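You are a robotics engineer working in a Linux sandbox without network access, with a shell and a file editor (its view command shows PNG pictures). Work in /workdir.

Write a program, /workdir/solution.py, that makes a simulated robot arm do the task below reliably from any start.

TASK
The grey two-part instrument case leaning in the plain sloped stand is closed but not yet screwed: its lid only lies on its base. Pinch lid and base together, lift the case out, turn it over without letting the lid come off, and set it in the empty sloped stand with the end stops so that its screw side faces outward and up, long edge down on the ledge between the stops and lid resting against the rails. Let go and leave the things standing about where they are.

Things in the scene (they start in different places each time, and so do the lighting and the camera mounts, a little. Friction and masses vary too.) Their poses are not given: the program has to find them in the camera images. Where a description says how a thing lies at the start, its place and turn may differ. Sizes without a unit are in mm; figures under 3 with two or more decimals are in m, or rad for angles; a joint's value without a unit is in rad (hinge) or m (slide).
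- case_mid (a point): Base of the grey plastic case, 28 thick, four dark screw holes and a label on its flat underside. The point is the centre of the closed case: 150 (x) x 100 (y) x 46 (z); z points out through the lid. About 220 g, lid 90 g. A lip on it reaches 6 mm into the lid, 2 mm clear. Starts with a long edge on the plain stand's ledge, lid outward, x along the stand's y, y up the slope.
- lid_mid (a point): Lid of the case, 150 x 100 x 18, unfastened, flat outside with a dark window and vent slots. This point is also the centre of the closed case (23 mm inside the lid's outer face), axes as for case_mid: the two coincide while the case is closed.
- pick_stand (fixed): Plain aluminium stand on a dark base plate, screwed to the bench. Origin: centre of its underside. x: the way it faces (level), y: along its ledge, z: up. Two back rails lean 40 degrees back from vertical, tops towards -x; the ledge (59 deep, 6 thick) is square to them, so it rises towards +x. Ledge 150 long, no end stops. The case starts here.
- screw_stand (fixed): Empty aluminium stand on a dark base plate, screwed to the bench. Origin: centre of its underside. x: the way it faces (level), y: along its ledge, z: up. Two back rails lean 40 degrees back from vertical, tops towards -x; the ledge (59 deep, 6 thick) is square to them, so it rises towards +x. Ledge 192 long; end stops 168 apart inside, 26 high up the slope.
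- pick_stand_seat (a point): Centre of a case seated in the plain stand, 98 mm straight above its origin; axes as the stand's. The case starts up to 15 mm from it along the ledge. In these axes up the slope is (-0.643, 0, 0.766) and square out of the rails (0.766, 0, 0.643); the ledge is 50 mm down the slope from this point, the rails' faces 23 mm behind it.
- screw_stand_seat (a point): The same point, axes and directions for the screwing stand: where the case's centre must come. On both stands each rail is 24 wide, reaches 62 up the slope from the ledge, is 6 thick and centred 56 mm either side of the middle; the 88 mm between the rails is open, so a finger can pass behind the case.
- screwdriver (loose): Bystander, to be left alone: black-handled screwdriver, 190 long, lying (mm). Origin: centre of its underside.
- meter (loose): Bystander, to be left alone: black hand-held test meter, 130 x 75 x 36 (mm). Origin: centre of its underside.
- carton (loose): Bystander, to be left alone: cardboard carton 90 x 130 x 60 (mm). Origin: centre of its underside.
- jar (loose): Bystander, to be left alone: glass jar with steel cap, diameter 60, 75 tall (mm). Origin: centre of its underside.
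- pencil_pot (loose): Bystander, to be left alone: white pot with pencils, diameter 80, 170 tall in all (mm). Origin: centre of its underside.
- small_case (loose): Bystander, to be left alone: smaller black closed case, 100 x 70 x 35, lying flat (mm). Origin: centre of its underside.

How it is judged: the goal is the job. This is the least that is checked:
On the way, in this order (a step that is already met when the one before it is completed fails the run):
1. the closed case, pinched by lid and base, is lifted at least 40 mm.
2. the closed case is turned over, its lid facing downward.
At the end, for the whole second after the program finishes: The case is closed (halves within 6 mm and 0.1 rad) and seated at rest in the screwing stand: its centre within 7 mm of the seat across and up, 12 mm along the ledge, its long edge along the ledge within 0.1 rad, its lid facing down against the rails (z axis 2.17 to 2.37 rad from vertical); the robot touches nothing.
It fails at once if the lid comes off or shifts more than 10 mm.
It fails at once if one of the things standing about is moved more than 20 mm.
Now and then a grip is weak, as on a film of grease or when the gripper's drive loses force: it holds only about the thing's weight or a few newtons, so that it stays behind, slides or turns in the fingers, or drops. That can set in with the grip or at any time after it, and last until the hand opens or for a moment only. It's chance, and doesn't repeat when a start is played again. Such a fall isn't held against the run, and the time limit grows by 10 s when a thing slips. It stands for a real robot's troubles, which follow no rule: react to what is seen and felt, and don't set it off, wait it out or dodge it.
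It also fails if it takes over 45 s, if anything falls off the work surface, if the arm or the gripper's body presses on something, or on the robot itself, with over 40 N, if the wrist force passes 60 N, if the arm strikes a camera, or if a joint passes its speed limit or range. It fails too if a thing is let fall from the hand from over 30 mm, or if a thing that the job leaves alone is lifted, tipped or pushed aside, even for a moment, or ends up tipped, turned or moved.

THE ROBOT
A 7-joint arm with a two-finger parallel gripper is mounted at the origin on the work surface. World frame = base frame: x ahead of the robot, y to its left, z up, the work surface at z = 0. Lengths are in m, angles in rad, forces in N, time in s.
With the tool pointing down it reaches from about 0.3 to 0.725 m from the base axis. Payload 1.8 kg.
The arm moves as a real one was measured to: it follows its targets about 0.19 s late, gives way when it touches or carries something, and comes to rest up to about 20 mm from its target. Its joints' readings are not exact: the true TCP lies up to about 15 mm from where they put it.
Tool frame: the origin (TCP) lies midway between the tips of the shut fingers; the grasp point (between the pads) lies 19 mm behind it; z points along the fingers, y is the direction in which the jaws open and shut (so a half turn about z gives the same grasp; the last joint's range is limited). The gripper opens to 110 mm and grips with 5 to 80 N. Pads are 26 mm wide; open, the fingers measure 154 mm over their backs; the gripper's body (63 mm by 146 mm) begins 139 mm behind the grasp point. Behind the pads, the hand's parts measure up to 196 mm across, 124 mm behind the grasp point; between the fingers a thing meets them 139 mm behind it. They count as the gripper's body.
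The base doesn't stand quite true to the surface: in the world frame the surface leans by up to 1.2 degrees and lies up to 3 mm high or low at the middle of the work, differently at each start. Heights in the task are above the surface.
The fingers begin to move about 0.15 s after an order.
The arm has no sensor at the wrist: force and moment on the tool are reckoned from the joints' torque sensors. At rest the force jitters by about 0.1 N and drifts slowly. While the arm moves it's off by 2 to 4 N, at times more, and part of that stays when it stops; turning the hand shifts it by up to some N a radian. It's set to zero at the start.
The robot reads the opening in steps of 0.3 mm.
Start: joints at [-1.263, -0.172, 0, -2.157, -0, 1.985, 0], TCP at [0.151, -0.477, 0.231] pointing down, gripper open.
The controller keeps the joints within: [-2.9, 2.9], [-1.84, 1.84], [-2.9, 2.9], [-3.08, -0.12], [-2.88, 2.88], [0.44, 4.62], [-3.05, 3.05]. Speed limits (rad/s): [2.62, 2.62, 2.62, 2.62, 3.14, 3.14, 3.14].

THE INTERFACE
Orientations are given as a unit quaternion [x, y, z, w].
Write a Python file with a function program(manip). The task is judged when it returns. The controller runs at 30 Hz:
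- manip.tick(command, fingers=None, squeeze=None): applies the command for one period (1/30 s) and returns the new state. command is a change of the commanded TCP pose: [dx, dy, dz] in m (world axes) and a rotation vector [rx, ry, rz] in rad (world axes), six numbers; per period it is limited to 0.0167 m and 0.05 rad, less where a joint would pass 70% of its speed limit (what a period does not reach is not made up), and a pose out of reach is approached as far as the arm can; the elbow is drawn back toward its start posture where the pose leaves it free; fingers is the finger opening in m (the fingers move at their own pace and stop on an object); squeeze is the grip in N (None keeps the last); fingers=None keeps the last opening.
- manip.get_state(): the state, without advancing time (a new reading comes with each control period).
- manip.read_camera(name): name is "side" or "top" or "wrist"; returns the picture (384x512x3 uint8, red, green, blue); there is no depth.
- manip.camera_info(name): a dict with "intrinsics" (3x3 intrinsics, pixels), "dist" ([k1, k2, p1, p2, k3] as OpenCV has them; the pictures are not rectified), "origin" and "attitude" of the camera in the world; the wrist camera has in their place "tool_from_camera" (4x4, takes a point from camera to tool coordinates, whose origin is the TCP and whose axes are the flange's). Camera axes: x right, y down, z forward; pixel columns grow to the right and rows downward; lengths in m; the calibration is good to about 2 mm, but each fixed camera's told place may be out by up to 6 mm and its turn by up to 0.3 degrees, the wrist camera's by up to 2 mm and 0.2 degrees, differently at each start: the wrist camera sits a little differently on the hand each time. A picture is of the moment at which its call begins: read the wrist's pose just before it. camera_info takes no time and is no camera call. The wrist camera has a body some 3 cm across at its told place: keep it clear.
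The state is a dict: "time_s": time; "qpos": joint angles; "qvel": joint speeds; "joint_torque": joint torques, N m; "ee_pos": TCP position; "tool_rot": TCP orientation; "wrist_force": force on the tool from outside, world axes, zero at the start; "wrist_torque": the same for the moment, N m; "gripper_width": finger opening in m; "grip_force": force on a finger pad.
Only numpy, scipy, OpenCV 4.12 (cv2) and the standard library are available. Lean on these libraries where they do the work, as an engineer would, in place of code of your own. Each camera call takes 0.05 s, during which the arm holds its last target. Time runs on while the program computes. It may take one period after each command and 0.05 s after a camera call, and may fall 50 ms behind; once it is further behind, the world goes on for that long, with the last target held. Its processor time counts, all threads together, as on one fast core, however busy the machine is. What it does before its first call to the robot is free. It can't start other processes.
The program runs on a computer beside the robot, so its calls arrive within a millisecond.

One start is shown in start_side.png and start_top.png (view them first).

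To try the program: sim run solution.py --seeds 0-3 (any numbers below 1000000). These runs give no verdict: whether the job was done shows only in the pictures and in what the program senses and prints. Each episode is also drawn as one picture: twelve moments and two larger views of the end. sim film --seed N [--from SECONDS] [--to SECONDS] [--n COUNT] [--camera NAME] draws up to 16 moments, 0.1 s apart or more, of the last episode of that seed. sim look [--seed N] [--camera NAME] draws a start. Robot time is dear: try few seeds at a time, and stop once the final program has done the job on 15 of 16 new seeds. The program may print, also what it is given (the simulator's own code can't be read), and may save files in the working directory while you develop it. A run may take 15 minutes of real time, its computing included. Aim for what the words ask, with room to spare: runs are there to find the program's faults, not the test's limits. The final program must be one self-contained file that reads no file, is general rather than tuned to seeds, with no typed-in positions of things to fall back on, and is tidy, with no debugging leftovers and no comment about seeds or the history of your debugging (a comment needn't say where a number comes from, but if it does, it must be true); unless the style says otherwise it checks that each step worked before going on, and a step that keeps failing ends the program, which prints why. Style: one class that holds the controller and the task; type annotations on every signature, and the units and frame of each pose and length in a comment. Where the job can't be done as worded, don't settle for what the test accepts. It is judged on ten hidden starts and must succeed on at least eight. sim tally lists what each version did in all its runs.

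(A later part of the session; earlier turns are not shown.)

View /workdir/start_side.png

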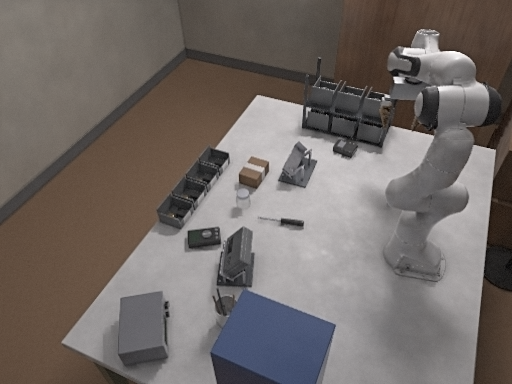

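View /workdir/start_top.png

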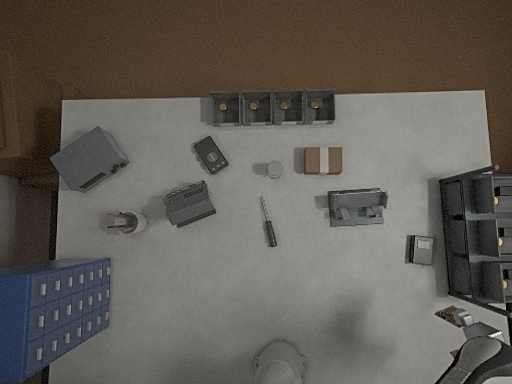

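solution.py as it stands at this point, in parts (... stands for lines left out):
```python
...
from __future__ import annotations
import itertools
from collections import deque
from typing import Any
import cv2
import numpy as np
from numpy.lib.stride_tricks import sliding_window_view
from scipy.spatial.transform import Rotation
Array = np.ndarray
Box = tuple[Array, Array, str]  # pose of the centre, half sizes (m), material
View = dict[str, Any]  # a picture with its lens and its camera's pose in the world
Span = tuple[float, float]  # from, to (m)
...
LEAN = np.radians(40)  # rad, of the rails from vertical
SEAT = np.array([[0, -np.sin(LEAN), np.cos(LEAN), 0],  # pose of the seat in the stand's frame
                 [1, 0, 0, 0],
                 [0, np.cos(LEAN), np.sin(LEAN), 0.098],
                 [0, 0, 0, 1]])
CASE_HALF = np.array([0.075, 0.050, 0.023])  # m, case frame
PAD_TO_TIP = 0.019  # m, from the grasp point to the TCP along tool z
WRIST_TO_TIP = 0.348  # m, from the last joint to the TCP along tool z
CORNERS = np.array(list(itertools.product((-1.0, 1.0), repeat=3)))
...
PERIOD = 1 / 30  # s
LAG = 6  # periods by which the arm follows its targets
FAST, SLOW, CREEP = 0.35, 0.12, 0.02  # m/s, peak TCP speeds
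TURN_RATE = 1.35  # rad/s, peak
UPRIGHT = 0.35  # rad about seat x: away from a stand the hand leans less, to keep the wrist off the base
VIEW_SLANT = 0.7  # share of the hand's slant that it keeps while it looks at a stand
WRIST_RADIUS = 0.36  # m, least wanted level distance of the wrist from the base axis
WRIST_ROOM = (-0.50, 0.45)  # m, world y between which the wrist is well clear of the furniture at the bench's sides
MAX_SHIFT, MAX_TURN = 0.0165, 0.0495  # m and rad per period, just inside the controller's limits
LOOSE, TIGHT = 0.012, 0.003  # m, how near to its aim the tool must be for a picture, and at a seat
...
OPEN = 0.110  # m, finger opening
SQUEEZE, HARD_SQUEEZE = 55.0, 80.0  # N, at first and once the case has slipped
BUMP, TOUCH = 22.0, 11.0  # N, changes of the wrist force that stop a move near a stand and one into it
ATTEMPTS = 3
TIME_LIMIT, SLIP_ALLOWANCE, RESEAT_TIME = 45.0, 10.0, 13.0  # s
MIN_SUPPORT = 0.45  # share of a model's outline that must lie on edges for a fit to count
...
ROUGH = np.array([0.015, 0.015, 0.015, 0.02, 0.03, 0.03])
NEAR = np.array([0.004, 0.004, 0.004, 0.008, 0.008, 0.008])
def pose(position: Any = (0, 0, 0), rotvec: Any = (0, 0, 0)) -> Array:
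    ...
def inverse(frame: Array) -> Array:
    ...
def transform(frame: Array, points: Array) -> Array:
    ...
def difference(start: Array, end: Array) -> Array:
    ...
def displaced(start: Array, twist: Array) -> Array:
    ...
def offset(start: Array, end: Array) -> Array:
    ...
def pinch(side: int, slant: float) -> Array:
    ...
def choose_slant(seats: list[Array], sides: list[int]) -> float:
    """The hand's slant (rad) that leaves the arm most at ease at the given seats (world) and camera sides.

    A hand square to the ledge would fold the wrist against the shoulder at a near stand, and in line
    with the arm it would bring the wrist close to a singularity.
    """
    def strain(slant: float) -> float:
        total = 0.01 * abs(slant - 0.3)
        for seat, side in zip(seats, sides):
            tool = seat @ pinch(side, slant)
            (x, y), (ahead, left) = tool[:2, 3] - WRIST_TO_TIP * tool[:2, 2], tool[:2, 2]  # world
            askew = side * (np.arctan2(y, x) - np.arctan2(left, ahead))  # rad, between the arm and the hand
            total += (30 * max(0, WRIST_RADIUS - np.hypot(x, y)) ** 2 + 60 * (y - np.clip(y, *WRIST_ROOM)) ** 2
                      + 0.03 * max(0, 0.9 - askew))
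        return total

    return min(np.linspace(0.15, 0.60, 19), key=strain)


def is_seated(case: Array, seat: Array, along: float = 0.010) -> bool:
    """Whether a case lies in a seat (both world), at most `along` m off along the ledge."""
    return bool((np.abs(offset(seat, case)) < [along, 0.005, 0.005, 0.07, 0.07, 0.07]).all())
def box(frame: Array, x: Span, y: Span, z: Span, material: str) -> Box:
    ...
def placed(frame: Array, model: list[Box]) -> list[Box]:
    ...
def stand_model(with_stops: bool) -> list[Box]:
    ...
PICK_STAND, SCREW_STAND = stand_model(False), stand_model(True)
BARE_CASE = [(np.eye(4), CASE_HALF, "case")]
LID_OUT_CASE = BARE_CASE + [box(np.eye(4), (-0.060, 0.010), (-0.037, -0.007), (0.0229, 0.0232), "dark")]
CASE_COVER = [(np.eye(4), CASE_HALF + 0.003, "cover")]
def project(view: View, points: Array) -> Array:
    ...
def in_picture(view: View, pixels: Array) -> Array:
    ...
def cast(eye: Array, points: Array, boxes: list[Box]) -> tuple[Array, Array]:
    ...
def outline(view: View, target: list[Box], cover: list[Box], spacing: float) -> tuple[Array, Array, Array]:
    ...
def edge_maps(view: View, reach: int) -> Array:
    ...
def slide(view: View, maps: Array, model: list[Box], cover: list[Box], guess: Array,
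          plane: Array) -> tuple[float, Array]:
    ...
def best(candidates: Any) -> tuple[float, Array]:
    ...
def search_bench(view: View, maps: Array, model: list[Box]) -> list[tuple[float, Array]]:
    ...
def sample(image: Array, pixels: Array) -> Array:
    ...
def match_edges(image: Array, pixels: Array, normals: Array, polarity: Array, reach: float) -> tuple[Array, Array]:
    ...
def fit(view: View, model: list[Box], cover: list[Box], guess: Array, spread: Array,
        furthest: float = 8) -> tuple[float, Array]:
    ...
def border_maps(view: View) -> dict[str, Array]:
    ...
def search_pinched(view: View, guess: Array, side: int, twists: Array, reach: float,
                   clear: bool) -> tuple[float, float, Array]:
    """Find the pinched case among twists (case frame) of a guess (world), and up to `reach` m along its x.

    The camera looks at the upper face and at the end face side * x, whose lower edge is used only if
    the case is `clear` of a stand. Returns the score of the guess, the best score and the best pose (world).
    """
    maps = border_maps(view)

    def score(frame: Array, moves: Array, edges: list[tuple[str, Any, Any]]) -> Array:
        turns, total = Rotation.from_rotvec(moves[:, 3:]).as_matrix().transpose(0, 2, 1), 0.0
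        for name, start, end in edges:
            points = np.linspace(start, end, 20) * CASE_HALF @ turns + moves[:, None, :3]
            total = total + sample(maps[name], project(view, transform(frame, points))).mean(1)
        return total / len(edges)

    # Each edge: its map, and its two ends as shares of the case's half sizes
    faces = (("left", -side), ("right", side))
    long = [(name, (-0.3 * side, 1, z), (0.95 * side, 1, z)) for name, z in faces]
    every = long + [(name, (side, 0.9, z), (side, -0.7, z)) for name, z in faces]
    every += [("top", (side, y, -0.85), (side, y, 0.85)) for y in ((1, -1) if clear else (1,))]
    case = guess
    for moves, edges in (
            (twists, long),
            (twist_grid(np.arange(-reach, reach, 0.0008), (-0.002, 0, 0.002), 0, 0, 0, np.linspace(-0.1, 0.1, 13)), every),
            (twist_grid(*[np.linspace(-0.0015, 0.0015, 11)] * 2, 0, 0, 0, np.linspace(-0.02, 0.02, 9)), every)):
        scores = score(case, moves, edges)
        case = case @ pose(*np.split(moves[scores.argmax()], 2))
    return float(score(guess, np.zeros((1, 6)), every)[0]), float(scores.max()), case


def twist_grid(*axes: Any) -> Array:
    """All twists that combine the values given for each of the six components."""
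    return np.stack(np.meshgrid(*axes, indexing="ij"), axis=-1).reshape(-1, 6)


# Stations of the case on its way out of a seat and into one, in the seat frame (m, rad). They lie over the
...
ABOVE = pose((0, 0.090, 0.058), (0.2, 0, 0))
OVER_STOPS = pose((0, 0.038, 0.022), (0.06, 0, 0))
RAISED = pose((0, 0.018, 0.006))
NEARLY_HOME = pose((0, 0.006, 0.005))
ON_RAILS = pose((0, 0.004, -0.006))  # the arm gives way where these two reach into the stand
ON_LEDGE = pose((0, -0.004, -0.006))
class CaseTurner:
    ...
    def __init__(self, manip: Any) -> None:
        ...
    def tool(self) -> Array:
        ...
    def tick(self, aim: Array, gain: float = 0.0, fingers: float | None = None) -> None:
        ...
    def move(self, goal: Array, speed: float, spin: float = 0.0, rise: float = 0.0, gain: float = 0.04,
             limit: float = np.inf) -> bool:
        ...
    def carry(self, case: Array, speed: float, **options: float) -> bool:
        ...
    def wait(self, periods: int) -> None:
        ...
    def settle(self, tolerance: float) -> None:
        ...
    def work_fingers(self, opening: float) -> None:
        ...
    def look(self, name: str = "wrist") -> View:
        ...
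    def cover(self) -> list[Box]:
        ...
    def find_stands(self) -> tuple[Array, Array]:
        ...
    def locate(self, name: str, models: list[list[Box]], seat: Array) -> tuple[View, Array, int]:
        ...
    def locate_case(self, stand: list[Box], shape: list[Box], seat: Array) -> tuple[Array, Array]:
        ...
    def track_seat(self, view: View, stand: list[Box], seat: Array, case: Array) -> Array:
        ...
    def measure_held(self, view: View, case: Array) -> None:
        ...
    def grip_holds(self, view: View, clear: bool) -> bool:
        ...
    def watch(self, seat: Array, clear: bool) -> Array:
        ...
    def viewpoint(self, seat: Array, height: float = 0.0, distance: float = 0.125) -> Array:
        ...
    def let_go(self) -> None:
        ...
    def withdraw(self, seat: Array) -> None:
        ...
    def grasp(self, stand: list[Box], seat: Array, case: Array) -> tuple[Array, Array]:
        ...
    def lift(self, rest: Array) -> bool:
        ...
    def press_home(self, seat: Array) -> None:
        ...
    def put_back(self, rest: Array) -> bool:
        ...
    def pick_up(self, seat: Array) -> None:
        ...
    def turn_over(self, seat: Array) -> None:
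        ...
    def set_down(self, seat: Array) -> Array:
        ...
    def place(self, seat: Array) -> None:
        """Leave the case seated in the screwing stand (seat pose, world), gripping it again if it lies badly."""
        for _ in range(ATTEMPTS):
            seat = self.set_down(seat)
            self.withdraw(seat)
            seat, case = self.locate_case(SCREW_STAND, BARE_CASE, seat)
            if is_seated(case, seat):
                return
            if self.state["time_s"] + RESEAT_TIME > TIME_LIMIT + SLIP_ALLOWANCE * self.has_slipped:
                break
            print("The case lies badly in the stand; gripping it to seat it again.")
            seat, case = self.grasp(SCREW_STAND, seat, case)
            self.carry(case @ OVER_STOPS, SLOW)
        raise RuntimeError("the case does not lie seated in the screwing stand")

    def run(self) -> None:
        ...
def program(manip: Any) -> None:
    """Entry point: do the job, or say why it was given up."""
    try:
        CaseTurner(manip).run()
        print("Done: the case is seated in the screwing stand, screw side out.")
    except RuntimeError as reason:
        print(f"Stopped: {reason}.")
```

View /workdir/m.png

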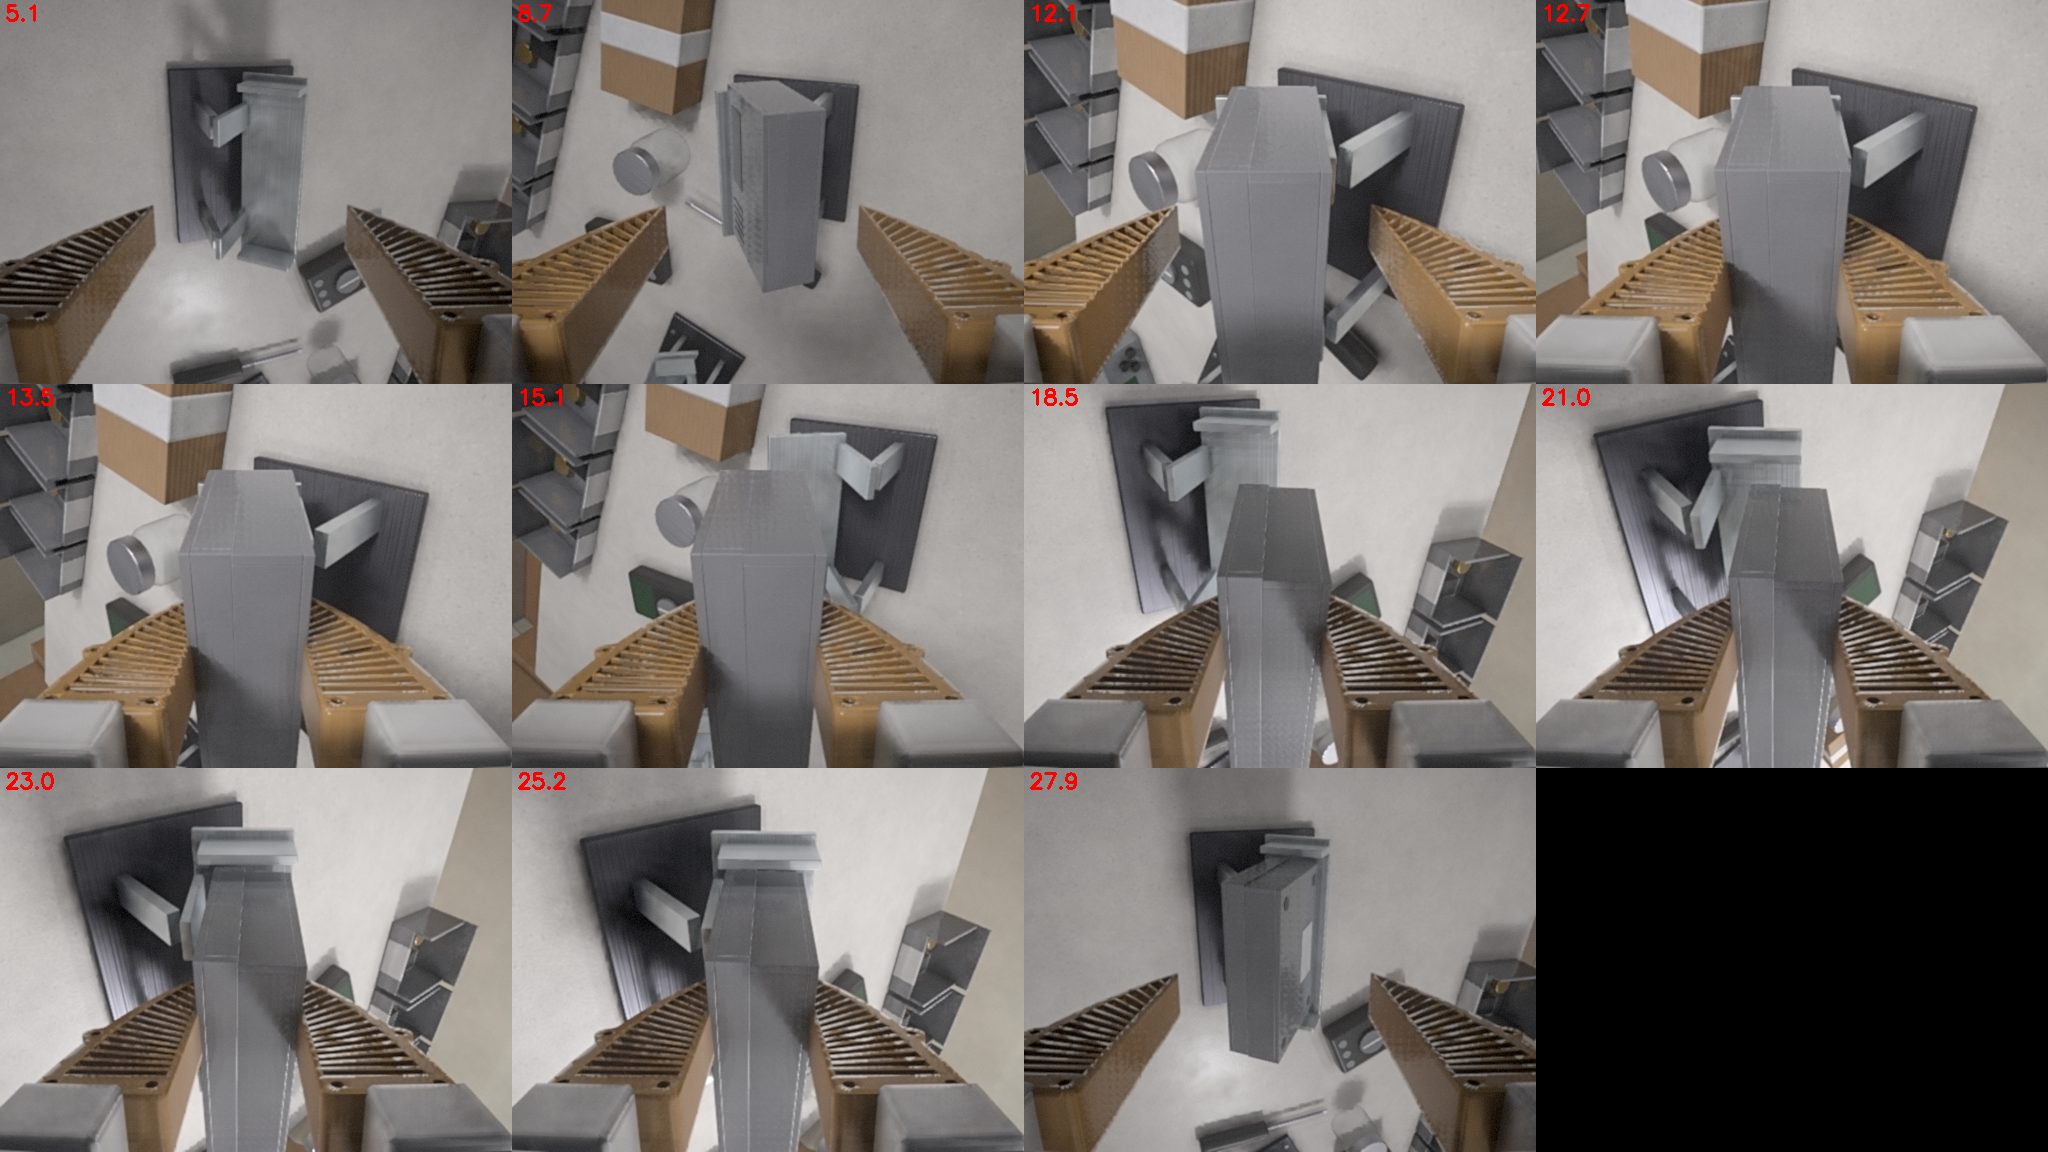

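```bash
cd /workdir; sed -i 's/np.linspace(0.15, 0.60, 19)/np.linspace(0.15, 0.55, 17)/' solution.py; cp solution.py dev/debug_version.py; sed -i '/print("DBG/d' solution.py; python3 - <<'E'
s=open('solution.py').read()
s=s.replace('''            if is_seated(case, seat):
                return
''','''            if is_seated(case, seat):
                along, up, out = 1000 * offset(seat, case)[:3]  # mm, seat frame
                print(f"Done: the case is seated, screw side out, {along:.1f} mm along the ledge, "
                      f"{up:.1f} mm up and {out:.1f} mm out from the seat as the wrist camera sees it.")
                return
''').replace('''        print("Done: the case is seated in the screwing stand, screw side out.")
''','')
open('solution.py','w').write(s)
E
cat solution.py; awk 'length>120{print FILENAME": "FNR}' solution.py
```

```text
"""Turn the closed, unscrewed instrument case over and seat it in the screwing stand.

The top camera finds both stands roughly. The wrist camera then measures the stand, the
case and the case in the fingers by fitting box models to the edges in its pictures.

Lengths are in m, angles in rad, forces in N, times in s. A pose is a 4x4 matrix that takes
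points from its own frame to the frame named in its comment. Frames:
  world  the robot's base frame, as the joint readings have it
  tool   origin at the TCP, z along the fingers, y across the jaws
  seat   origin at the centre of a seated case, x along the ledge, y up the slope, z out of the rails
  case   origin at its centre, axes those of the seat that it comes from or goes to
A twist is a shift (m) followed by a rotation vector (rad), six numbers.
"""
from __future__ import annotations

import itertools
from collections import deque
from typing import Any

import cv2
import numpy as np
from numpy.lib.stride_tricks import sliding_window_view
from scipy.spatial.transform import Rotation

Array = np.ndarray
Box = tuple[Array, Array, str]  # pose of the centre, half sizes (m), material
View = dict[str, Any]  # a picture with its lens and its camera's pose in the world
Span = tuple[float, float]  # from, to (m)

# Geometry
LEAN = np.radians(40)  # rad, of the rails from vertical
SEAT = np.array([[0, -np.sin(LEAN), np.cos(LEAN), 0],  # pose of the seat in the stand's frame
                 [1, 0, 0, 0],
                 [0, np.cos(LEAN), np.sin(LEAN), 0.098],
                 [0, 0, 0, 1]])
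CASE_HALF = np.array([0.075, 0.050, 0.023])  # m, case frame
PAD_TO_TIP = 0.019  # m, from the grasp point to the TCP along tool z
WRIST_TO_TIP = 0.348  # m, from the last joint to the TCP along tool z
CORNERS = np.array(list(itertools.product((-1.0, 1.0), repeat=3)))

# Motion
PERIOD = 1 / 30  # s
LAG = 6  # periods by which the arm follows its targets
FAST, SLOW, CREEP = 0.35, 0.12, 0.02  # m/s, peak TCP speeds
TURN_RATE = 1.35  # rad/s, peak
UPRIGHT = 0.35  # rad about seat x: away from a stand the hand leans less, to keep the wrist off the base
VIEW_SLANT = 0.7  # share of the hand's slant that it keeps while it looks at a stand
WRIST_RADIUS = 0.36  # m, least wanted level distance of the wrist from the base axis
WRIST_ROOM = (-0.50, 0.45)  # m, world y between which the wrist is well clear of the furniture at the bench's sides
MAX_SHIFT, MAX_TURN = 0.0165, 0.0495  # m and rad per period, just inside the controller's limits
LOOSE, TIGHT = 0.012, 0.003  # m, how near to its aim the tool must be for a picture, and at a seat

# Grip, forces and retries
OPEN = 0.110  # m, finger opening
SQUEEZE, HARD_SQUEEZE = 55.0, 80.0  # N, at first and once the case has slipped
BUMP, TOUCH = 22.0, 11.0  # N, changes of the wrist force that stop a move near a stand and one into it
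ATTEMPTS = 3
TIME_LIMIT, SLIP_ALLOWANCE, RESEAT_TIME = 45.0, 10.0, 13.0  # s

MIN_SUPPORT = 0.45  # share of a model's outline that must lie on edges for a fit to count
# How far a guess may be out, as twists in the frame of the thing guessed
ROUGH = np.array([0.015, 0.015, 0.015, 0.02, 0.03, 0.03])
NEAR = np.array([0.004, 0.004, 0.004, 0.008, 0.008, 0.008])


def pose(position: Any = (0, 0, 0), rotvec: Any = (0, 0, 0)) -> Array:
    """Pose from a position (m) and a rotation vector (rad)."""
    result = np.eye(4)
    result[:3, :3] = cv2.Rodrigues(np.asarray(rotvec, float))[0]
    result[:3, 3] = position
    return result


def inverse(frame: Array) -> Array:
    """The opposite transform of a pose."""
    return np.linalg.inv(frame)


def transform(frame: Array, points: Array) -> Array:
    """Points (m) taken from a pose's own frame to its parent frame."""
    return points @ frame[:3, :3].T + frame[:3, 3]


def difference(start: Array, end: Array) -> Array:
    """Twist from one pose to another, in the axes of their common parent frame."""
    turn = Rotation.from_matrix(end[:3, :3] @ start[:3, :3].T)
    return np.r_[end[:3, 3] - start[:3, 3], turn.as_rotvec()]


def displaced(start: Array, twist: Array) -> Array:
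    """A pose moved by a twist given in the axes of its parent frame."""
    result = pose(rotvec=twist[3:]) @ start
    result[:3, 3] = start[:3, 3] + twist[:3]
    return result


def offset(start: Array, end: Array) -> Array:
    """Twist from one pose to another, in the first pose's own axes."""
    return difference(np.eye(4), inverse(start) @ end)


def pinch(side: int, slant: float) -> Array:
    """Pose of the tool in the case frame, for a grasp at the centre with the fingers pointing down the slope.

    The hand slants by `slant` rad towards the end side * x, which is also the camera's side.
    """
    square = np.array([[side, 0, 0, 0], [0, 0, -1, -PAD_TO_TIP], [0, side, 0, 0], [0, 0, 0, 1.0]])
    return pose(rotvec=(0, 0, -side * slant)) @ square


def choose_slant(seats: list[Array], sides: list[int]) -> float:
    """The hand's slant (rad) that leaves the arm most at ease at the given seats (world) and camera sides.

    A hand square to the ledge would fold the wrist against the shoulder at a near stand, and in line
    with the arm it would bring the wrist close to a singularity.
    """
    def strain(slant: float) -> float:
        total = 0.01 * abs(slant - 0.3)
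        for seat, side in zip(seats, sides):
            tool = seat @ pinch(side, slant)
            (x, y), (ahead, left) = tool[:2, 3] - WRIST_TO_TIP * tool[:2, 2], tool[:2, 2]  # world
            askew = side * (np.arctan2(y, x) - np.arctan2(left, ahead))  # rad, between the arm and the hand
            total += (30 * max(0, WRIST_RADIUS - np.hypot(x, y)) ** 2 + 60 * (y - np.clip(y, *WRIST_ROOM)) ** 2
                      + 0.03 * max(0, 0.9 - askew))
        return total

    return min(np.linspace(0.15, 0.55, 17), key=strain)


def is_seated(case: Array, seat: Array, along: float = 0.010) -> bool:
    """Whether a case lies in a seat (both world), at most `along` m off along the ledge."""
    return bool((np.abs(offset(seat, case)) < [along, 0.005, 0.005, 0.07, 0.07, 0.07]).all())


def box(frame: Array, x: Span, y: Span, z: Span, material: str) -> Box:
    """Box that fills the given spans (m) of a frame."""
    low, high = np.sort([x, y, z]).T
    return frame @ pose((low + high) / 2), (high - low) / 2, material


def placed(frame: Array, model: list[Box]) -> list[Box]:
    """A model's boxes, taken from a pose's own frame to its parent frame."""
    return [(frame @ centre, half, material) for centre, half, material in model]


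def stand_model(with_stops: bool) -> list[Box]:
    """A stand in its seat frame (m). Plate, posts and the ledge's edges were measured in pictures."""
    half = 0.096 if with_stops else 0.075
    foot, seat = inverse(SEAT), np.eye(4)
    model = [box(foot, (-0.0535, 0.076), (-half, half), (0, 0.0075), "dark"),
             box(seat, (-half, half), (-0.056, -0.050), (-0.029, 0.0325), "metal")]
    for end in (-1, 1):
        model.append(box(foot, (-0.0297, -0.0217), (end * 0.046, end * 0.066), (0.0075, 0.073), "metal"))
        model.append(box(seat, (end * 0.044, end * 0.068), (-0.050, 0.012), (-0.029, -0.023), "metal"))
        if with_stops:
            model.append(box(seat, (end * 0.084, end * 0.090), (-0.050, -0.024), (-0.023, 0.0325), "metal"))
    return model


# Models, in the seat or case frame (m)
PICK_STAND, SCREW_STAND = stand_model(False), stand_model(True)
BARE_CASE = [(np.eye(4), CASE_HALF, "case")]
LID_OUT_CASE = BARE_CASE + [box(np.eye(4), (-0.060, 0.010), (-0.037, -0.007), (0.0229, 0.0232), "dark")]
CASE_COVER = [(np.eye(4), CASE_HALF + 0.003, "cover")]


def project(view: View, points: Array) -> Array:
    """Pixels (column, row) of world points (m)."""
    scaled = transform(inverse(view["camera"]), points) @ view["intrinsics"].T
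    return scaled[..., :2] / scaled[..., 2:]


def in_picture(view: View, pixels: Array) -> Array:
    """Which pixels lie clear of the picture's border."""
    return ((pixels > 4) & (pixels < np.array(view["image"].shape[1::-1]) - 5)).all(1)


def cast(eye: Array, points: Array, boxes: list[Box]) -> tuple[Array, Array]:
    """For rays from the eye through points (world, m): the first box hit, and at what share of the way.

    A ray that hits nothing gets the index len(boxes).
    """
    share = np.full((len(boxes) + 1, len(points)), np.inf)
    share[-1] = 1e3
    for index, (centre, half, _) in enumerate(boxes):
        start = ((eye - centre[:3, 3]) @ centre[:3, :3])[:, None]
        rays = centre[:3, :3].T @ (points - eye).T + 1e-12
        low, high = (-half[:, None] - start) / rays, (half[:, None] - start) / rays
        enter, leave = np.minimum(low, high).max(0), np.maximum(low, high).min(0)
        share[index] = np.where((enter > 0) & (enter < leave), enter, np.inf)
    return share.argmin(0), share.min(0)


def outline(view: View, target: list[Box], cover: list[Box], spacing: float) -> tuple[Array, Array, Array]:
    """Points (world, m) every `spacing` m on the target's visible edges, with image normals and polarity.

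    Polarity is 1 or -1 where the picture should brighten or darken along the normal, else 0.
    """
    points, tangents = [], []
    for (centre, half, _), axis in itertools.product(target, range(3)):
        count = int(2 * half[axis] / spacing + 0.5)
        local = np.repeat(CORNERS[CORNERS[:, axis] > 0], count, axis=0)
        local[:, axis] = np.tile((2 * np.arange(count) + 1) / max(count, 1) - 1, 4)
        points.append(transform(centre, local * half))
        tangents.append(np.tile(centre[:3, axis], (len(local), 1)))
    points, tangents = np.vstack(points), np.vstack(tangents)
    eye, boxes = view["camera"][:3, 3], target + cover
    across = np.cross(tangents, points - eye)
    across *= 0.0006 / np.linalg.norm(across, axis=1, keepdims=True)
    materials = np.array([material for _, _, material in boxes] + ["bench"])
    behind, ahead = (materials[cast(eye, points + way * across, boxes)[0]] for way in (-1, 1))
    keep = (cast(eye, points, boxes)[1] > 0.997) & ((behind != ahead) | (behind == "case"))
    if not keep.any():
        return np.empty((0, 3)), np.empty((0, 2)), np.empty(0)
    polarity = ((behind == "dark").astype(float) - (ahead == "dark"))[keep]
    points = points[keep]
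    pixels = project(view, points)
    along = project(view, points + 0.001 * tangents[keep]) - pixels
    normals = along[:, ::-1] * [-1, 1] / np.linalg.norm(along, axis=1, keepdims=True)
    normals *= np.sign(((project(view, points + across[keep]) - pixels) * normals).sum(1, keepdims=True))
    inside = in_picture(view, pixels)
    return points[inside], normals[inside], polarity[inside]


def edge_maps(view: View, reach: int) -> Array:
    """Edge strength by direction (16 signed, then 8 unsigned), in windows of +-reach pixels about each pixel."""
    grey = np.log(view["image"].mean(2) + 0.15)
    size, angle = cv2.cartToPolar(*(cv2.Sobel(grey, cv2.CV_32F, *d, scale=1 / 8) for d in ((1, 0), (0, 1))))
    strength = size / (size + 0.04)
    maps = []
    for sector in range(16):
        agreement = cv2.pow(np.maximum(np.cos(angle - np.float32(sector * np.pi / 8)), 0), 8)
        maps.append(cv2.GaussianBlur(strength * agreement, (0, 0), 0.8))
    maps += [np.maximum(maps[sector], maps[sector + 8]) for sector in range(8)]
    padded = np.pad(maps, ((0, 0), (reach, reach), (reach, reach)))
    return sliding_window_view(padded, (2 * reach + 1, 2 * reach + 1), axis=(1, 2))


def slide(view: View, maps: Array, model: list[Box], cover: list[Box], guess: Array,
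          plane: Array) -> tuple[float, Array]:
    """Best score and pose (world) of a model shifted from a guess along the two world directions of `plane`."""
    points, normals, polarity = outline(view, placed(guess, model), cover, 0.008)
    if len(points) < 10:
        return 0.0, guess
    column, row = np.rint(project(view, points)).astype(int).T
    sector = np.rint(np.arctan2(normals[:, 1], normals[:, 0]) * 8 / np.pi).astype(int)
    layer = np.where(polarity == 0, 16 + sector % 8, (sector + 8 * (polarity < 0)) % 16)
    scores = maps[layer, row, column].mean(0)
    _, score, _, where = cv2.minMaxLoc(scores)
    middle = points.mean(0)
    slope = (project(view, middle + 0.001 * plane) - project(view, middle)).T / 0.001
    return score, pose(np.linalg.solve(slope, np.array(where) - len(scores) // 2) @ plane) @ guess


def best(candidates: Any) -> tuple[float, Array]:
    """The (score, pose) pair with the highest score."""
    return max(candidates, key=lambda candidate: candidate[0])


def search_bench(view: View, maps: Array, model: list[Box]) -> list[tuple[float, Array]]:
    """Scores and seat poses (world) of the best match of a stand in each part of the arm's reach."""
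    level, found = np.eye(3)[:2], []
    for x, y in itertools.product((0.45, 0.60), np.linspace(-0.3, 0.3, 5)):  # m, world
        _, rough = best(slide(view, maps, model, [], pose((x, y, 0), (0, 0, heading)) @ SEAT, level)
                        for heading in np.radians(np.arange(-48, 49, 8)))
        found.append(best(slide(view, maps, model, [], displaced(rough, np.r_[np.zeros(5), turn]), level)
                          for turn in np.radians([-5, -2.5, 0, 2.5, 5])))
    return found


def sample(image: Array, pixels: Array) -> Array:
    """A picture's values at a 2-D array of pixels, interpolated; zero outside it."""
    return cv2.remap(image, pixels.astype(np.float32), None, cv2.INTER_LINEAR)


def match_edges(image: Array, pixels: Array, normals: Array, polarity: Array, reach: float) -> tuple[Array, Array]:
    """Distance (pixels) along each normal to the strongest edge within reach, and its weight from 0 to 1."""
    steps = np.arange(-reach - 1, reach + 1.25, 0.5)
    profile = sample(image, pixels[:, None] + steps[None, :, None] * normals[:, None])
    change, steps = profile[:, 4:] - profile[:, :-4], steps[2:-2]
    strength = np.where(polarity[:, None] == 0, np.sqrt((change ** 2).mean(2)),
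                        np.maximum(polarity[:, None] * change.mean(2), 0))
    index = (strength * np.exp(-0.5 * (steps / reach) ** 2)).argmax(1).clip(1, len(steps) - 2)
    before, peak, after = (strength[np.arange(len(index)), index + k] for k in (-1, 0, 1))
    shift = steps[index] + 0.25 * np.clip((before - after) / np.minimum(before - 2 * peak + after, -1e-6), -2, 2)
    return shift, np.clip((peak - 0.015) / 0.08, 0, 1) * (np.abs(shift) < reach - 0.4)


def fit(view: View, model: list[Box], cover: list[Box], guess: Array, spread: Array,
        furthest: float = 8) -> tuple[float, Array]:
    """Fit a model to edges up to `furthest` pixels off: the share of its outline confirmed, and its pose (world)."""
    support, frame = 0.0, guess
    for reach in np.minimum((8, 6, 4, 3, 2.5), furthest):  # pixels
        points, normals, polarity = outline(view, placed(frame, model), cover, 0.004)
        if len(points) < 20:
            return 0.0, guess
        local, pixels = transform(inverse(frame), points), project(view, points)
< truncated lines 298-418 >
...)
            if np.linalg.norm(self.state["wrist_force"] - force) > limit or (holding and self.held is None):
                return False
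        return True

    def carry(self, case: Array, speed: float, **options: float) -> bool:
        """Move the held case to a pose (world); options and result as for move."""
        return self.held is not None and self.move(case @ inverse(self.held), speed, **options)

    def wait(self, periods: int) -> None:
        """Hold the aim for some control periods."""
        for _ in range(periods):
            self.tick(self.aim)

    def settle(self, tolerance: float) -> None:
        """Trim the command until the tool rests within `tolerance` m of its aim, or for a second at most."""
        weights = np.array([1, 1, 1, 0.1, 0.1, 0.1])  # a rad counts as 0.1 m
        self.wait(LAG)
        for _ in range(30):
            before = self.tool()
            close = np.linalg.norm(weights * difference(before, self.aim)) < tolerance
            self.tick(self.aim, 0.0 if close else 0.09)
            if close and np.linalg.norm(weights * difference(before, self.tool())) < 0.0003:
                return
        if np.linalg.norm(weights * difference(self.tool(), self.aim)) > 0.025:
            raise RuntimeError("the arm does not reach its target")

    def work_fingers(self, opening: float) -> None:
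        """Order a finger opening (m) and wait until the fingers have stopped."""
        widths = deque(maxlen=5)
        for count in range(75):
            self.tick(self.aim, fingers=opening)
            widths.append(self.state["gripper_width"])
            if count > 10 and np.ptp(widths) < 0.0005:
                break

    # Perception

    def look(self, name: str = "wrist") -> View:
        """Take a picture and rectify it; its smoothed copy is scaled to a median brightness of 1."""
        self.state = self.manip.get_state()
        picture, info = self.manip.read_camera(name), self.manip.camera_info(name)
        intrinsics = np.asarray(info["intrinsics"])
        raw = cv2.undistort(np.ascontiguousarray(picture), intrinsics, np.asarray(info["dist"]))
        image = cv2.GaussianBlur(raw.astype(np.float32), (0, 0), 0.7)
        if "tool_from_camera" in info:
            camera = self.tool() @ info["tool_from_camera"]
        else:
            camera = pose(info["origin"], Rotation.from_quat(info["attitude"]).as_rotvec())
        return {"raw": raw, "image": image / np.median(image[::8, ::8]), "camera": camera, "intrinsics": intrinsics}

    def cover(self) -> list[Box]:
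        """Boxes (world) around the fingers, which hide things from the wrist camera."""
        inner = self.state["gripper_width"] / 2 - 0.002  # m, tool y
        return [box(self.tool(), (-0.016, 0.016), (way * inner, way * (inner + 0.045)), (-0.160, 0.002), "cover")
                for way in (-1, 1)]

    def find_stands(self) -> tuple[Array, Array]:
        """Rough poses (world) of the seats of the plain and of the screwing stand, from the top camera."""
        for _ in range(ATTEMPTS):
            view = self.look("top")
            maps = edge_maps(view, 26)
            pairs = itertools.product(search_bench(view, maps, PICK_STAND + LID_OUT_CASE),
                                      search_bench(view, maps, SCREW_STAND))
            apart = [(a, b) for a, b in pairs if np.linalg.norm(difference(a[1], b[1])[:3]) > 0.15]
            (full_score, full), (empty_score, empty) = max(apart, key=lambda pair: pair[0][0] + pair[1][0])
            if min(full_score, empty_score) > 0.22:
                return full, empty
        raise RuntimeError("the top camera does not show both stands")

    def locate(self, name: str, models: list[list[Box]], seat: Array) -> tuple[View, Array, int]:
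        """Find a stand under the wrist camera from a seat pose (world) that may be some cm out.

        Returns the picture, the seat's pose (world) and which of the alternative models fits.
        """
        for _ in range(ATTEMPTS):
            self.settle(LOOSE)
            view, cover = self.look(), self.cover()
            maps, axes = edge_maps(view, 45), view["camera"][:3, :3].T
            guesses = [displaced(seat, np.r_[depth * axes[2], 0, 0, turn])
                       for depth in (-0.012, 0, 0.012) for turn in (-0.05, 0, 0.05)]
            starts = [best(slide(view, maps, model, cover, guess, axes[:2]) for guess in guesses) for model in models]
            index = int(np.argmax([score for score, _ in starts]))
            support, found = fit(view, models[index], cover, starts[index][1], ROUGH)
            if support > MIN_SUPPORT:
                return view, found, index
            seat = found
        raise RuntimeError(f"the wrist camera does not find {name}")

    def locate_case(self, stand: list[Box], shape: list[Box], seat: Array) -> tuple[Array, Array]:
        """Poses (world) of a stand's seat and of the case lying in it, from a rough pose of the seat (world)."""
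        places = [pose((x, 0, 0)) for x in np.linspace(-0.015, 0.015, 7)]  # of the case, seat frame
        view, seat, index = self.locate("the case in its stand", [stand + placed(p, shape) for p in places], seat)
        support, case = fit(view, shape, self.cover() + placed(seat, stand), seat @ places[index], NEAR, 5)
        if support < MIN_SUPPORT:
            _, case, _ = self.locate("the case", [shape], case)
        return seat, case

    def track_seat(self, view: View, stand: list[Box], seat: Array, case: Array) -> Array:
        """A stand's seat (world), measured anew past the case (world); the last value if too little of it shows."""
        cover, maps, axes = self.cover() + placed(case, CASE_COVER), edge_maps(view, 18), view["camera"][:3, :3].T
        _, start = best(slide(view, maps, stand, cover, pose(depth * axes[2]) @ seat, axes[:2])
                        for depth in (-0.004, 0, 0.004))
        support, found = fit(view, stand, cover, start, NEAR, 5)
        return found if support > MIN_SUPPORT else seat

    def measure_held(self, view: View, case: Array) -> None:
        """Note where the case sits in the fingers, just after they closed on it where it lay (world)."""
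        nominal = self.tool() @ inverse(pinch(self.side, self.slant))
        x, y, _, _, _, turn = offset(nominal, case)
        twists = twist_grid(x, y + np.linspace(-0.004, 0.004, 9), np.linspace(-0.004, 0.004, 41),
                            0, np.linspace(-0.012, 0.012, 9), turn)
        _, _, found = search_pinched(view, nominal, self.side, twists, 0.012, False)
        self.held = inverse(self.tool()) @ found

    def grip_holds(self, view: View, clear: bool) -> bool:
        """Measure the case in the fingers, `clear` of the stands or not; False if it has slipped or is gone."""
        if self.held is None:
            return False
        before = self.tool() @ self.held
        twists = twist_grid(0, np.arange(-70, 11) * 0.001, 0, 0, 0, np.arange(-35, 36) * 0.02)
        unmoved, score, case = search_pinched(view, before, self.side, twists, 0.045, clear)
        slip = offset(before, case)
        if score < unmoved + (0.03 if clear else 0.08):
            return True
        self.held = inverse(self.tool()) @ case
        if np.linalg.norm(slip[:2]) < 0.006 and abs(slip[5]) < 0.08:
            return True
        print("The case has slipped in the fingers.")
        self.has_slipped = True
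        return False

    def watch(self, seat: Array, clear: bool) -> Array:
        """Measure anew both the held case and the screwing stand's seat (world), which is returned."""
        view = self.look()
        self.grip_holds(view, clear)
        return seat if self.held is None else self.track_seat(view, SCREW_STAND, seat, self.tool() @ self.held)

    # Task

    def viewpoint(self, seat: Array, height: float = 0.0, distance: float = 0.125) -> Array:
        """Tool pose (world) that points at the spot `height` m up from a seat (world), from `distance` m away."""
        hand = pinch(self.side, VIEW_SLANT * self.slant) @ pose((0, 0, -distance - PAD_TO_TIP))
        return seat @ pose((0, height, 0), (UPRIGHT, 0, 0)) @ hand

    def let_go(self) -> None:
        """Open the fingers."""
        self.held = None
        self.work_fingers(OPEN)
        if self.state["gripper_width"] < OPEN - 0.02:
            raise RuntimeError("the fingers do not open")

    def withdraw(self, seat: Array) -> None:
        """Open the fingers and draw them back to the viewpoint over a seat (world)."""
        self.let_go()
        self.move(self.viewpoint(seat), SLOW)

    def grasp(self, stand: list[Box], seat: Array, case: Array) -> tuple[Array, Array]:
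        """Pinch the case that lies in a stand; `held` is set if that worked.

        Takes the poses (world) of the seat and the case, and returns them as seen from close by.
        """
        lie = inverse(seat) @ case  # pose of the case, seat frame
        if is_seated(case, seat, 0.025):
            lie = pose((lie[0, 3], 0, 0))
        grip = pinch(self.side, self.slant)
        for _ in range(ATTEMPTS):
            if not self.move(seat @ lie @ grip, SLOW, limit=BUMP):
                return seat, case
            self.settle(TIGHT)
            seat = self.track_seat(self.look(), stand, seat, seat @ lie)
            miss = offset(seat @ lie, self.tool() @ inverse(grip))
            if (np.abs(miss[:3]) < [0.008, 0.008, 0.003]).all():
                break
        self.work_fingers(0.0)
        if abs(self.state["gripper_width"] - 2 * CASE_HALF[2]) < 0.005:
            self.measure_held(self.look(), seat @ lie)
        return seat, seat @ lie

    def lift(self, rest: Array) -> bool:
        """Lift the case clear of where it lay (world); False as soon as the grip is seen or felt to be weak."""
        for station, clear in ((RAISED, False), (ABOVE, True)):
            moved = self.carry(rest @ station, SLOW, limit=BUMP)
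            self.wait(LAG)
            if not (self.grip_holds(self.look(), clear) and moved and self.state["grip_force"] > SQUEEZE / 2):
                return False
        return True

    def press_home(self, seat: Array) -> None:
        """Press the case, already nearly home, lightly onto the rails and then the ledge of a seat (world)."""
        self.carry(seat @ ON_RAILS, 2 * CREEP, gain=0.0, limit=TOUCH / 2)
        self.carry(seat @ ON_LEDGE, CREEP, gain=0.0, limit=TOUCH / 2)
        self.wait(2 * LAG)

    def put_back(self, rest: Array) -> bool:
        """Return the case to where it lay (world); True if it is seen to be there."""
        self.carry(rest @ NEARLY_HOME, SLOW, limit=BUMP)
        self.wait(LAG)
        self.press_home(rest)
        self.grip_holds(self.look(), False)
        return self.held is not None and is_seated(self.tool() @ self.held, rest)

    def pick_up(self, seat: Array) -> None:
        """Take the case out of the plain stand (rough seat pose, world), gripping anew after a miss or a slip."""
        seat, case = self.locate_case(PICK_STAND, LID_OUT_CASE, seat)
        for _ in range(ATTEMPTS):
            seat, case = self.grasp(PICK_STAND, seat, case)
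            if self.lift(case):
                return
            print("The grip is no good; gripping anew.")
            if self.put_back(case):
                self.let_go()
            else:
                self.withdraw(seat)
                seat, case = self.locate_case(PICK_STAND, LID_OUT_CASE, seat)
        raise RuntimeError("the case cannot be lifted with a firm grip")

    def turn_over(self, seat: Array) -> None:
        """Carry the case to above a seat (world), turning it half about the fingers on the way."""
        self.side = -self.side
        self.held = self.held @ pose(rotvec=(0, np.pi, 0))
        if not self.carry(seat @ ABOVE, FAST, spin=-self.side * np.pi, rise=0.025):
            raise RuntimeError("the case fell between the stands, where lid and base cannot be pinched again")

    def set_down(self, seat: Array) -> Array:
        """Lower the case between the stops until it is seated or lost; returns the seat as last seen (world)."""
        for _ in range(ATTEMPTS):
            self.settle(LOOSE)
            for station in (OVER_STOPS, NEARLY_HOME):
                seat = self.watch(seat, True)
                if not self.carry(seat @ station, SLOW / 1.5, limit=TOUCH):
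                    break
                self.settle(TIGHT)
            else:
                seat = self.watch(seat, False)
                self.press_home(seat)
            seat = self.watch(seat, False)
            if self.held is None or is_seated(self.tool() @ self.held, seat):
                return seat
            print("The case did not come down onto its seat; lifting it to try again.")
            self.carry(seat @ OVER_STOPS, SLOW)
        raise RuntimeError("the case does not go down between the stops")

    def place(self, seat: Array) -> None:
        """Leave the case seated in the screwing stand (seat pose, world), gripping it again if it lies badly."""
        for _ in range(ATTEMPTS):
            seat = self.set_down(seat)
            self.withdraw(seat)
            seat, case = self.locate_case(SCREW_STAND, BARE_CASE, seat)
            if is_seated(case, seat):
                along, up, out = 1000 * offset(seat, case)[:3]  # mm, seat frame
                print(f"Done: the case is seated, screw side out, {along:.1f} mm along the ledge, "
                      f"{up:.1f} mm up and {out:.1f} mm out from the seat as the wrist camera sees it.")
                return
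            if self.state["time_s"] + RESEAT_TIME > TIME_LIMIT + SLIP_ALLOWANCE * self.has_slipped:
                break
            print("The case lies badly in the stand; gripping it to seat it again.")
            seat, case = self.grasp(SCREW_STAND, seat, case)
            self.carry(case @ OVER_STOPS, SLOW)
        raise RuntimeError("the case does not lie seated in the screwing stand")

    def run(self) -> None:
        """Do the whole job."""
        source, target = self.find_stands()  # seats, world
        # At each stand the camera is on the side away from the other one, where the last joint has most room.
        self.side = 1 if target[1, 3] > source[1, 3] else -1
        self.slant = choose_slant([target, source], [self.side, -self.side])
        self.move(self.viewpoint(target, -0.040, 0.160), FAST, spin=-self.side * np.pi / 2, rise=0.05)
        _, target, _ = self.locate("the screwing stand", [SCREW_STAND], target)
        self.side = -self.side
        self.move(self.viewpoint(source), FAST, spin=-self.side * np.pi, rise=0.05)
        self.pick_up(source)
        self.turn_over(target)
        self.place(target)


def program(manip: Any) -> None:
    """Entry point: do the job, or say why it was given up."""
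    try:
        CaseTurner(manip).run()
    except RuntimeError as reason:
        print(f"Stopped: {reason}.")
solution.py: 348
```

```bash
cd /workdir; python3 - <<'E'
s=open('solution.py').read()
def rep(a,b):
    global s
    assert a in s,a
    s=s.replace(a,b)
rep('from typing import Any','from collections.abc import Iterable\nfrom typing import Any')
rep('from scipy.spatial','from numpy.typing import ArrayLike\nfrom scipy.spatial')
rep('position: Any = (0, 0, 0), rotvec: Any','position: ArrayLike = (0, 0, 0), rotvec: ArrayLike')
rep('candidates: Any','candidates: Iterable[tuple[float, Array]]')
rep('*axes: Any','*axes: ArrayLike');rep('tuple[str, Any, Any]','tuple[str, ArrayLike, ArrayLike]')
rep('''    case = guess
    for moves, edges in (
            (twists, long),
            (twist_grid(np.arange(-reach, reach, 0.0008), (-0.002, 0, 0.002), 0, 0, 0, np.linspace(-0.1, 0.1, 13)), every),
            (twist_grid(*[np.linspace(-0.0015, 0.0015, 11)] * 2, 0, 0, 0, np.linspace(-0.02, 0.02, 9)), every)):
''','''    lengthwise = twist_grid(np.arange(-reach, reach, 0.0008), (-0.002, 0, 0.002), 0, 0, 0, np.linspace(-0.1, 0.1, 13))
    fine = twist_grid(*[np.linspace(-0.0015, 0.0015, 11)] * 2, 0, 0, 0, np.linspace(-0.02, 0.02, 9))
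    case = guess
    for moves, edges in ((twists, long), (lengthwise, every), (fine, every)):
''')
rep('''# s

MIN_SUPPORT''','''# s

# Vision
MIN_SUPPORT''')
rep('''    return bool((np.abs(offset(seat, case)) < [along, 0.005, 0.005, 0.07, 0.07, 0.07]).all())''','''    limits = [along, 0.005, 0.005, 0.07, 0.07, 0.07]  # twist, seat frame
    return bool((np.abs(offset(seat, case)) < limits).all())''')
rep('[:3]) > 0.15]','[:3]) > 0.15]  # m')
rep('for turn in (-0.05, 0, 0.05)]','for turn in (-0.05, 0, 0.05)]  # m along the view, rad about z')
rep('for depth in (-0.004, 0, 0.004))','for depth in (-0.004, 0, 0.004))  # m along the view')
rep('self.tool() @ inverse(grip))\n','self.tool() @ inverse(grip))  # twist, case frame\n')
rep('grip = pinch(self.side, self.slant)\n','grip = pinch(self.side, self.slant)  # pose of the tool, case frame\n')
rep('slip = offset(before, case)\n','slip = offset(before, case)  # twist, case frame\n')
rep('before = self.tool() @ self.held\n','before = self.tool() @ self.held  # pose of the case, world\n')
rep('inverse(pinch(self.side, self.slant))\n','inverse(pinch(self.side, self.slant))  # pose of the case, world\n')
rep('-distance - PAD_TO_TIP))\n','-distance - PAD_TO_TIP))  # case frame\n')
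rep('# Models, in the seat or case frame (m)','# Models, in the seat or case frame (m); the lid\'s dark window was measured in a picture')
open('solution.py','w').write(s)
E
awk 'length>120{print FILENAME": "FNR}' solution.py; sed -n 298,385p solution.py; sim run solution.py --seeds 100-103; sim run solution.py --seeds 104-107
```

```text
        points, normals, polarity = outline(view, placed(frame, model), cover, 0.004)
        if len(points) < 20:
            return 0.0, guess
        local, pixels = transform(inverse(frame), points), project(view, points)
        shift, weight = match_edges(view["image"], pixels, normals, polarity, reach)
        slope = np.stack([((project(view, transform(frame @ pose(d[:3], d[3:]), local)) - pixels) * normals).sum(1)
                          for d in 1e-5 * np.eye(6)], axis=1) / 1e-5
        pull, step = offset(frame, guess) / spread ** 2, np.zeros(6)
        for scale in reach / np.array([1, 2, 4, 5]):
            trust = 0.3 * weight / (1 + ((shift - slope @ step) / scale) ** 2) ** 2
            step = np.linalg.solve(slope.T @ (trust[:, None] * slope) + np.diag(spread ** -2),
                                   slope.T @ (trust * shift) + pull)
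        frame = frame @ pose(step[:3], step[3:])
        support = float(((np.abs(shift - slope @ step) < 1) & (weight > 0.1)).mean())
    return support, frame


def border_maps(view: View) -> dict[str, Array]:
    """How much, 0 to 1, each pixel looks like the left, right or top border of a plain area.

    Thin seams are filtered out, and the fingers' ribs do not count because nothing next to them is plain.
    """
    image = np.log(cv2.GaussianBlur(cv2.medianBlur(view["raw"], 5).astype(np.float32), (0, 0), 0.8) + 30)
    changes = [np.linalg.norm(cv2.Sobel(image, cv2.CV_32F, *d, scale=1 / 8), axis=2) for d in ((1, 0), (0, 1))]
    columns, rows = (change / (change + 0.06) for change in changes)
    busy = cv2.blur(np.maximum(columns, rows), (5, 5))
    return {"left": columns * (1 - np.roll(busy, -6, axis=1)), "right": columns * (1 - np.roll(busy, 6, axis=1)),
            "top": rows * (1 - np.roll(busy, -6, axis=0))}


def search_pinched(view: View, guess: Array, side: int, twists: Array, reach: float,
                   clear: bool) -> tuple[float, float, Array]:
    """Find the pinched case among twists (case frame) of a guess (world), and up to `reach` m along its x.

    The camera looks at the upper face and at the end face side * x, whose lower edge is used only if
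    the case is `clear` of a stand. Returns the score of the guess, the best score and the best pose (world).
    """
    maps = border_maps(view)

    def score(frame: Array, moves: Array, edges: list[tuple[str, ArrayLike, ArrayLike]]) -> Array:
        turns, total = Rotation.from_rotvec(moves[:, 3:]).as_matrix().transpose(0, 2, 1), 0.0
        for name, start, end in edges:
            points = np.linspace(start, end, 20) * CASE_HALF @ turns + moves[:, None, :3]
            total = total + sample(maps[name], project(view, transform(frame, points))).mean(1)
        return total / len(edges)

    # Each edge: its map, and its two ends as shares of the case's half sizes
    faces = (("left", -side), ("right", side))
    long = [(name, (-0.3 * side, 1, z), (0.95 * side, 1, z)) for name, z in faces]
    every = long + [(name, (side, 0.9, z), (side, -0.7, z)) for name, z in faces]
    every += [("top", (side, y, -0.85), (side, y, 0.85)) for y in ((1, -1) if clear else (1,))]
    lengthwise = twist_grid(np.arange(-reach, reach, 0.0008), (-0.002, 0, 0.002), 0, 0, 0, np.linspace(-0.1, 0.1, 13))
    fine = twist_grid(*[np.linspace(-0.0015, 0.0015, 11)] * 2, 0, 0, 0, np.linspace(-0.02, 0.02, 9))
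    case = guess
    for moves, edges in ((twists, long), (lengthwise, every), (fine, every)):
        scores = score(case, moves, edges)
        case = case @ pose(*np.split(moves[scores.argmax()], 2))
    return float(score(guess, np.zeros((1, 6)), every)[0]), float(scores.max()), case


def twist_grid(*axes: ArrayLike) -> Array:
    """All twists that combine the values given for each of the six components."""
    return np.stack(np.meshgrid(*axes, indexing="ij"), axis=-1).reshape(-1, 6)


# Stations of the case on its way out of a seat and into one, in the seat frame (m, rad). They lie over the
# ledge, so that a case which escapes the fingers there drops back into the stand.
ABOVE = pose((0, 0.090, 0.058), (0.2, 0, 0))
OVER_STOPS = pose((0, 0.038, 0.022), (0.06, 0, 0))
RAISED = pose((0, 0.018, 0.006))
NEARLY_HOME = pose((0, 0.006, 0.005))
ON_RAILS = pose((0, 0.004, -0.006))  # the arm gives way where these two reach into the stand
ON_LEDGE = pose((0, -0.004, -0.006))


class CaseTurner:
    """The arm's controller and the task. A step that keeps failing raises RuntimeError."""

    def __init__(self, manip: Any) -> None:
        self.manip = manip
        self.state = manip.get_state()
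        self.aim = self.tool()  # pose of the tool that is wanted, world
        self.sent = self.aim.copy()  # pose of the tool that is commanded, world
        self.trim = np.zeros(6)  # twist added to the aim against sag and joint friction, world
        self.trail = deque([self.aim] * LAG, maxlen=LAG)  # the latest aims
        self.side = 1  # end of the ledge, along seat x, at which the wrist camera is
        self.slant = 0.0  # rad, of the hand towards that end
        self.held: Array | None = None  # pose of the case in the tool frame while it is pinched
seed 100: ran (27.8 s, 1.72 s of it while the program computed)
  peaks (forces smoothed over 0.04 s; joint_speed as a share of its limit): {'wrist_N': 3.69, 'joint_speed': 0.29}
  printed:
    Done: the case is seated, screw side out, -0.2 mm along the ledge, 0.4 mm up and 0.2 mm out from the seat as the wrist camera sees it.
seed 101: ran (28.93 s, 1.7 s of it while the program computed)
  peaks (forces smoothed over 0.04 s; joint_speed as a share of its limit): {'wrist_N': 5.3, 'joint_speed': 0.39}
  printed:
    Done: the case is seated, screw side out, 1.0 mm along the ledge, 1.5 mm up and 0.7 mm out from the seat as the wrist camera sees it.
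seed 102: ran (26.76 s, 1.66 s of it while the program computed)
  peaks (forces smoothed over 0.04 s; joint_speed as a share of its limit): {'wrist_N': 3.42, 'joint_speed': 0.28}
  printed:
    Done: the case is seated, screw side out, -0.2 mm along the ledge, 0.9 mm up and 0.3 mm out from the seat as the wrist camera sees it.
seed 103: ran (31.03 s, 1.75 s of it while the program computed)
  peaks (forces smoothed over 0.04 s; joint_speed as a share of its limit): {'wrist_N': 6.96, 'joint_speed': 0.34}
  printed:
    Done: the case is seated, screw side out, 0.4 mm along the ledge, 1.6 mm up and 0.5 mm out from the seat as the wrist camera sees it.
seed 100 drawn, picture: /workdir/pics/film_26_100.png
seed 101 drawn, picture: /workdir/pics/film_26_101.png
seed 102 drawn, picture: /workdir/pics/film_26_102.png
seed 103 drawn, picture: /workdir/pics/film_26_103.png
4 run
seed 104: ran (28.84 s, 1.93 s of it while the program computed)
  peaks (forces smoothed over 0.04 s; joint_speed as a share of its limit): {'wrist_N': 3.75, 'joint_speed': 0.31}
  printed:
    Done: the case is seated, screw side out, -0.6 mm along the ledge, 0.7 mm up and 0.0 mm out from the seat as the wrist camera sees it.
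seed 105: ran (30.39 s, 1.96 s of it while the program computed)
  peaks (forces smoothed over 0.04 s; joint_speed as a share of its limit): {'wrist_N': 3.64, 'joint_speed': 0.37}
  printed:
    Done: the case is seated, screw side out, -0.7 mm along the ledge, 1.0 mm up and 0.4 mm out from the seat as the wrist camera sees it.
seed 106: ran (31.87 s, 1.88 s of it while the program computed)
  peaks (forces smoothed over 0.04 s; joint_speed as a share of its limit): {'wrist_N': 4.28, 'joint_speed': 0.3}
  printed:
    Done: the case is seated, screw side out, 0.9 mm along the ledge, 1.1 mm up and 0.4 mm out from the seat as the wrist camera sees it.
seed 107: ran (28.37 s, 1.78 s of it while the program computed)
  peaks (forces smoothed over 0.04 s; joint_speed as a share of its limit): {'wrist_N': 3.55, 'joint_speed': 0.31}
  printed:
    Done: the case is seated, screw side out, -1.4 mm along the ledge, 2.1 mm up and 0.9 mm out from the seat as the wrist camera sees it.
seed 104 drawn, picture: /workdir/pics/film_30_104.png
seed 105 drawn, picture: /workdir/pics/film_30_105.png
seed 106 drawn, picture: /workdir/pics/film_30_106.png
seed 107 drawn, picture: /workdir/pics/film_30_107.png
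4 run
```

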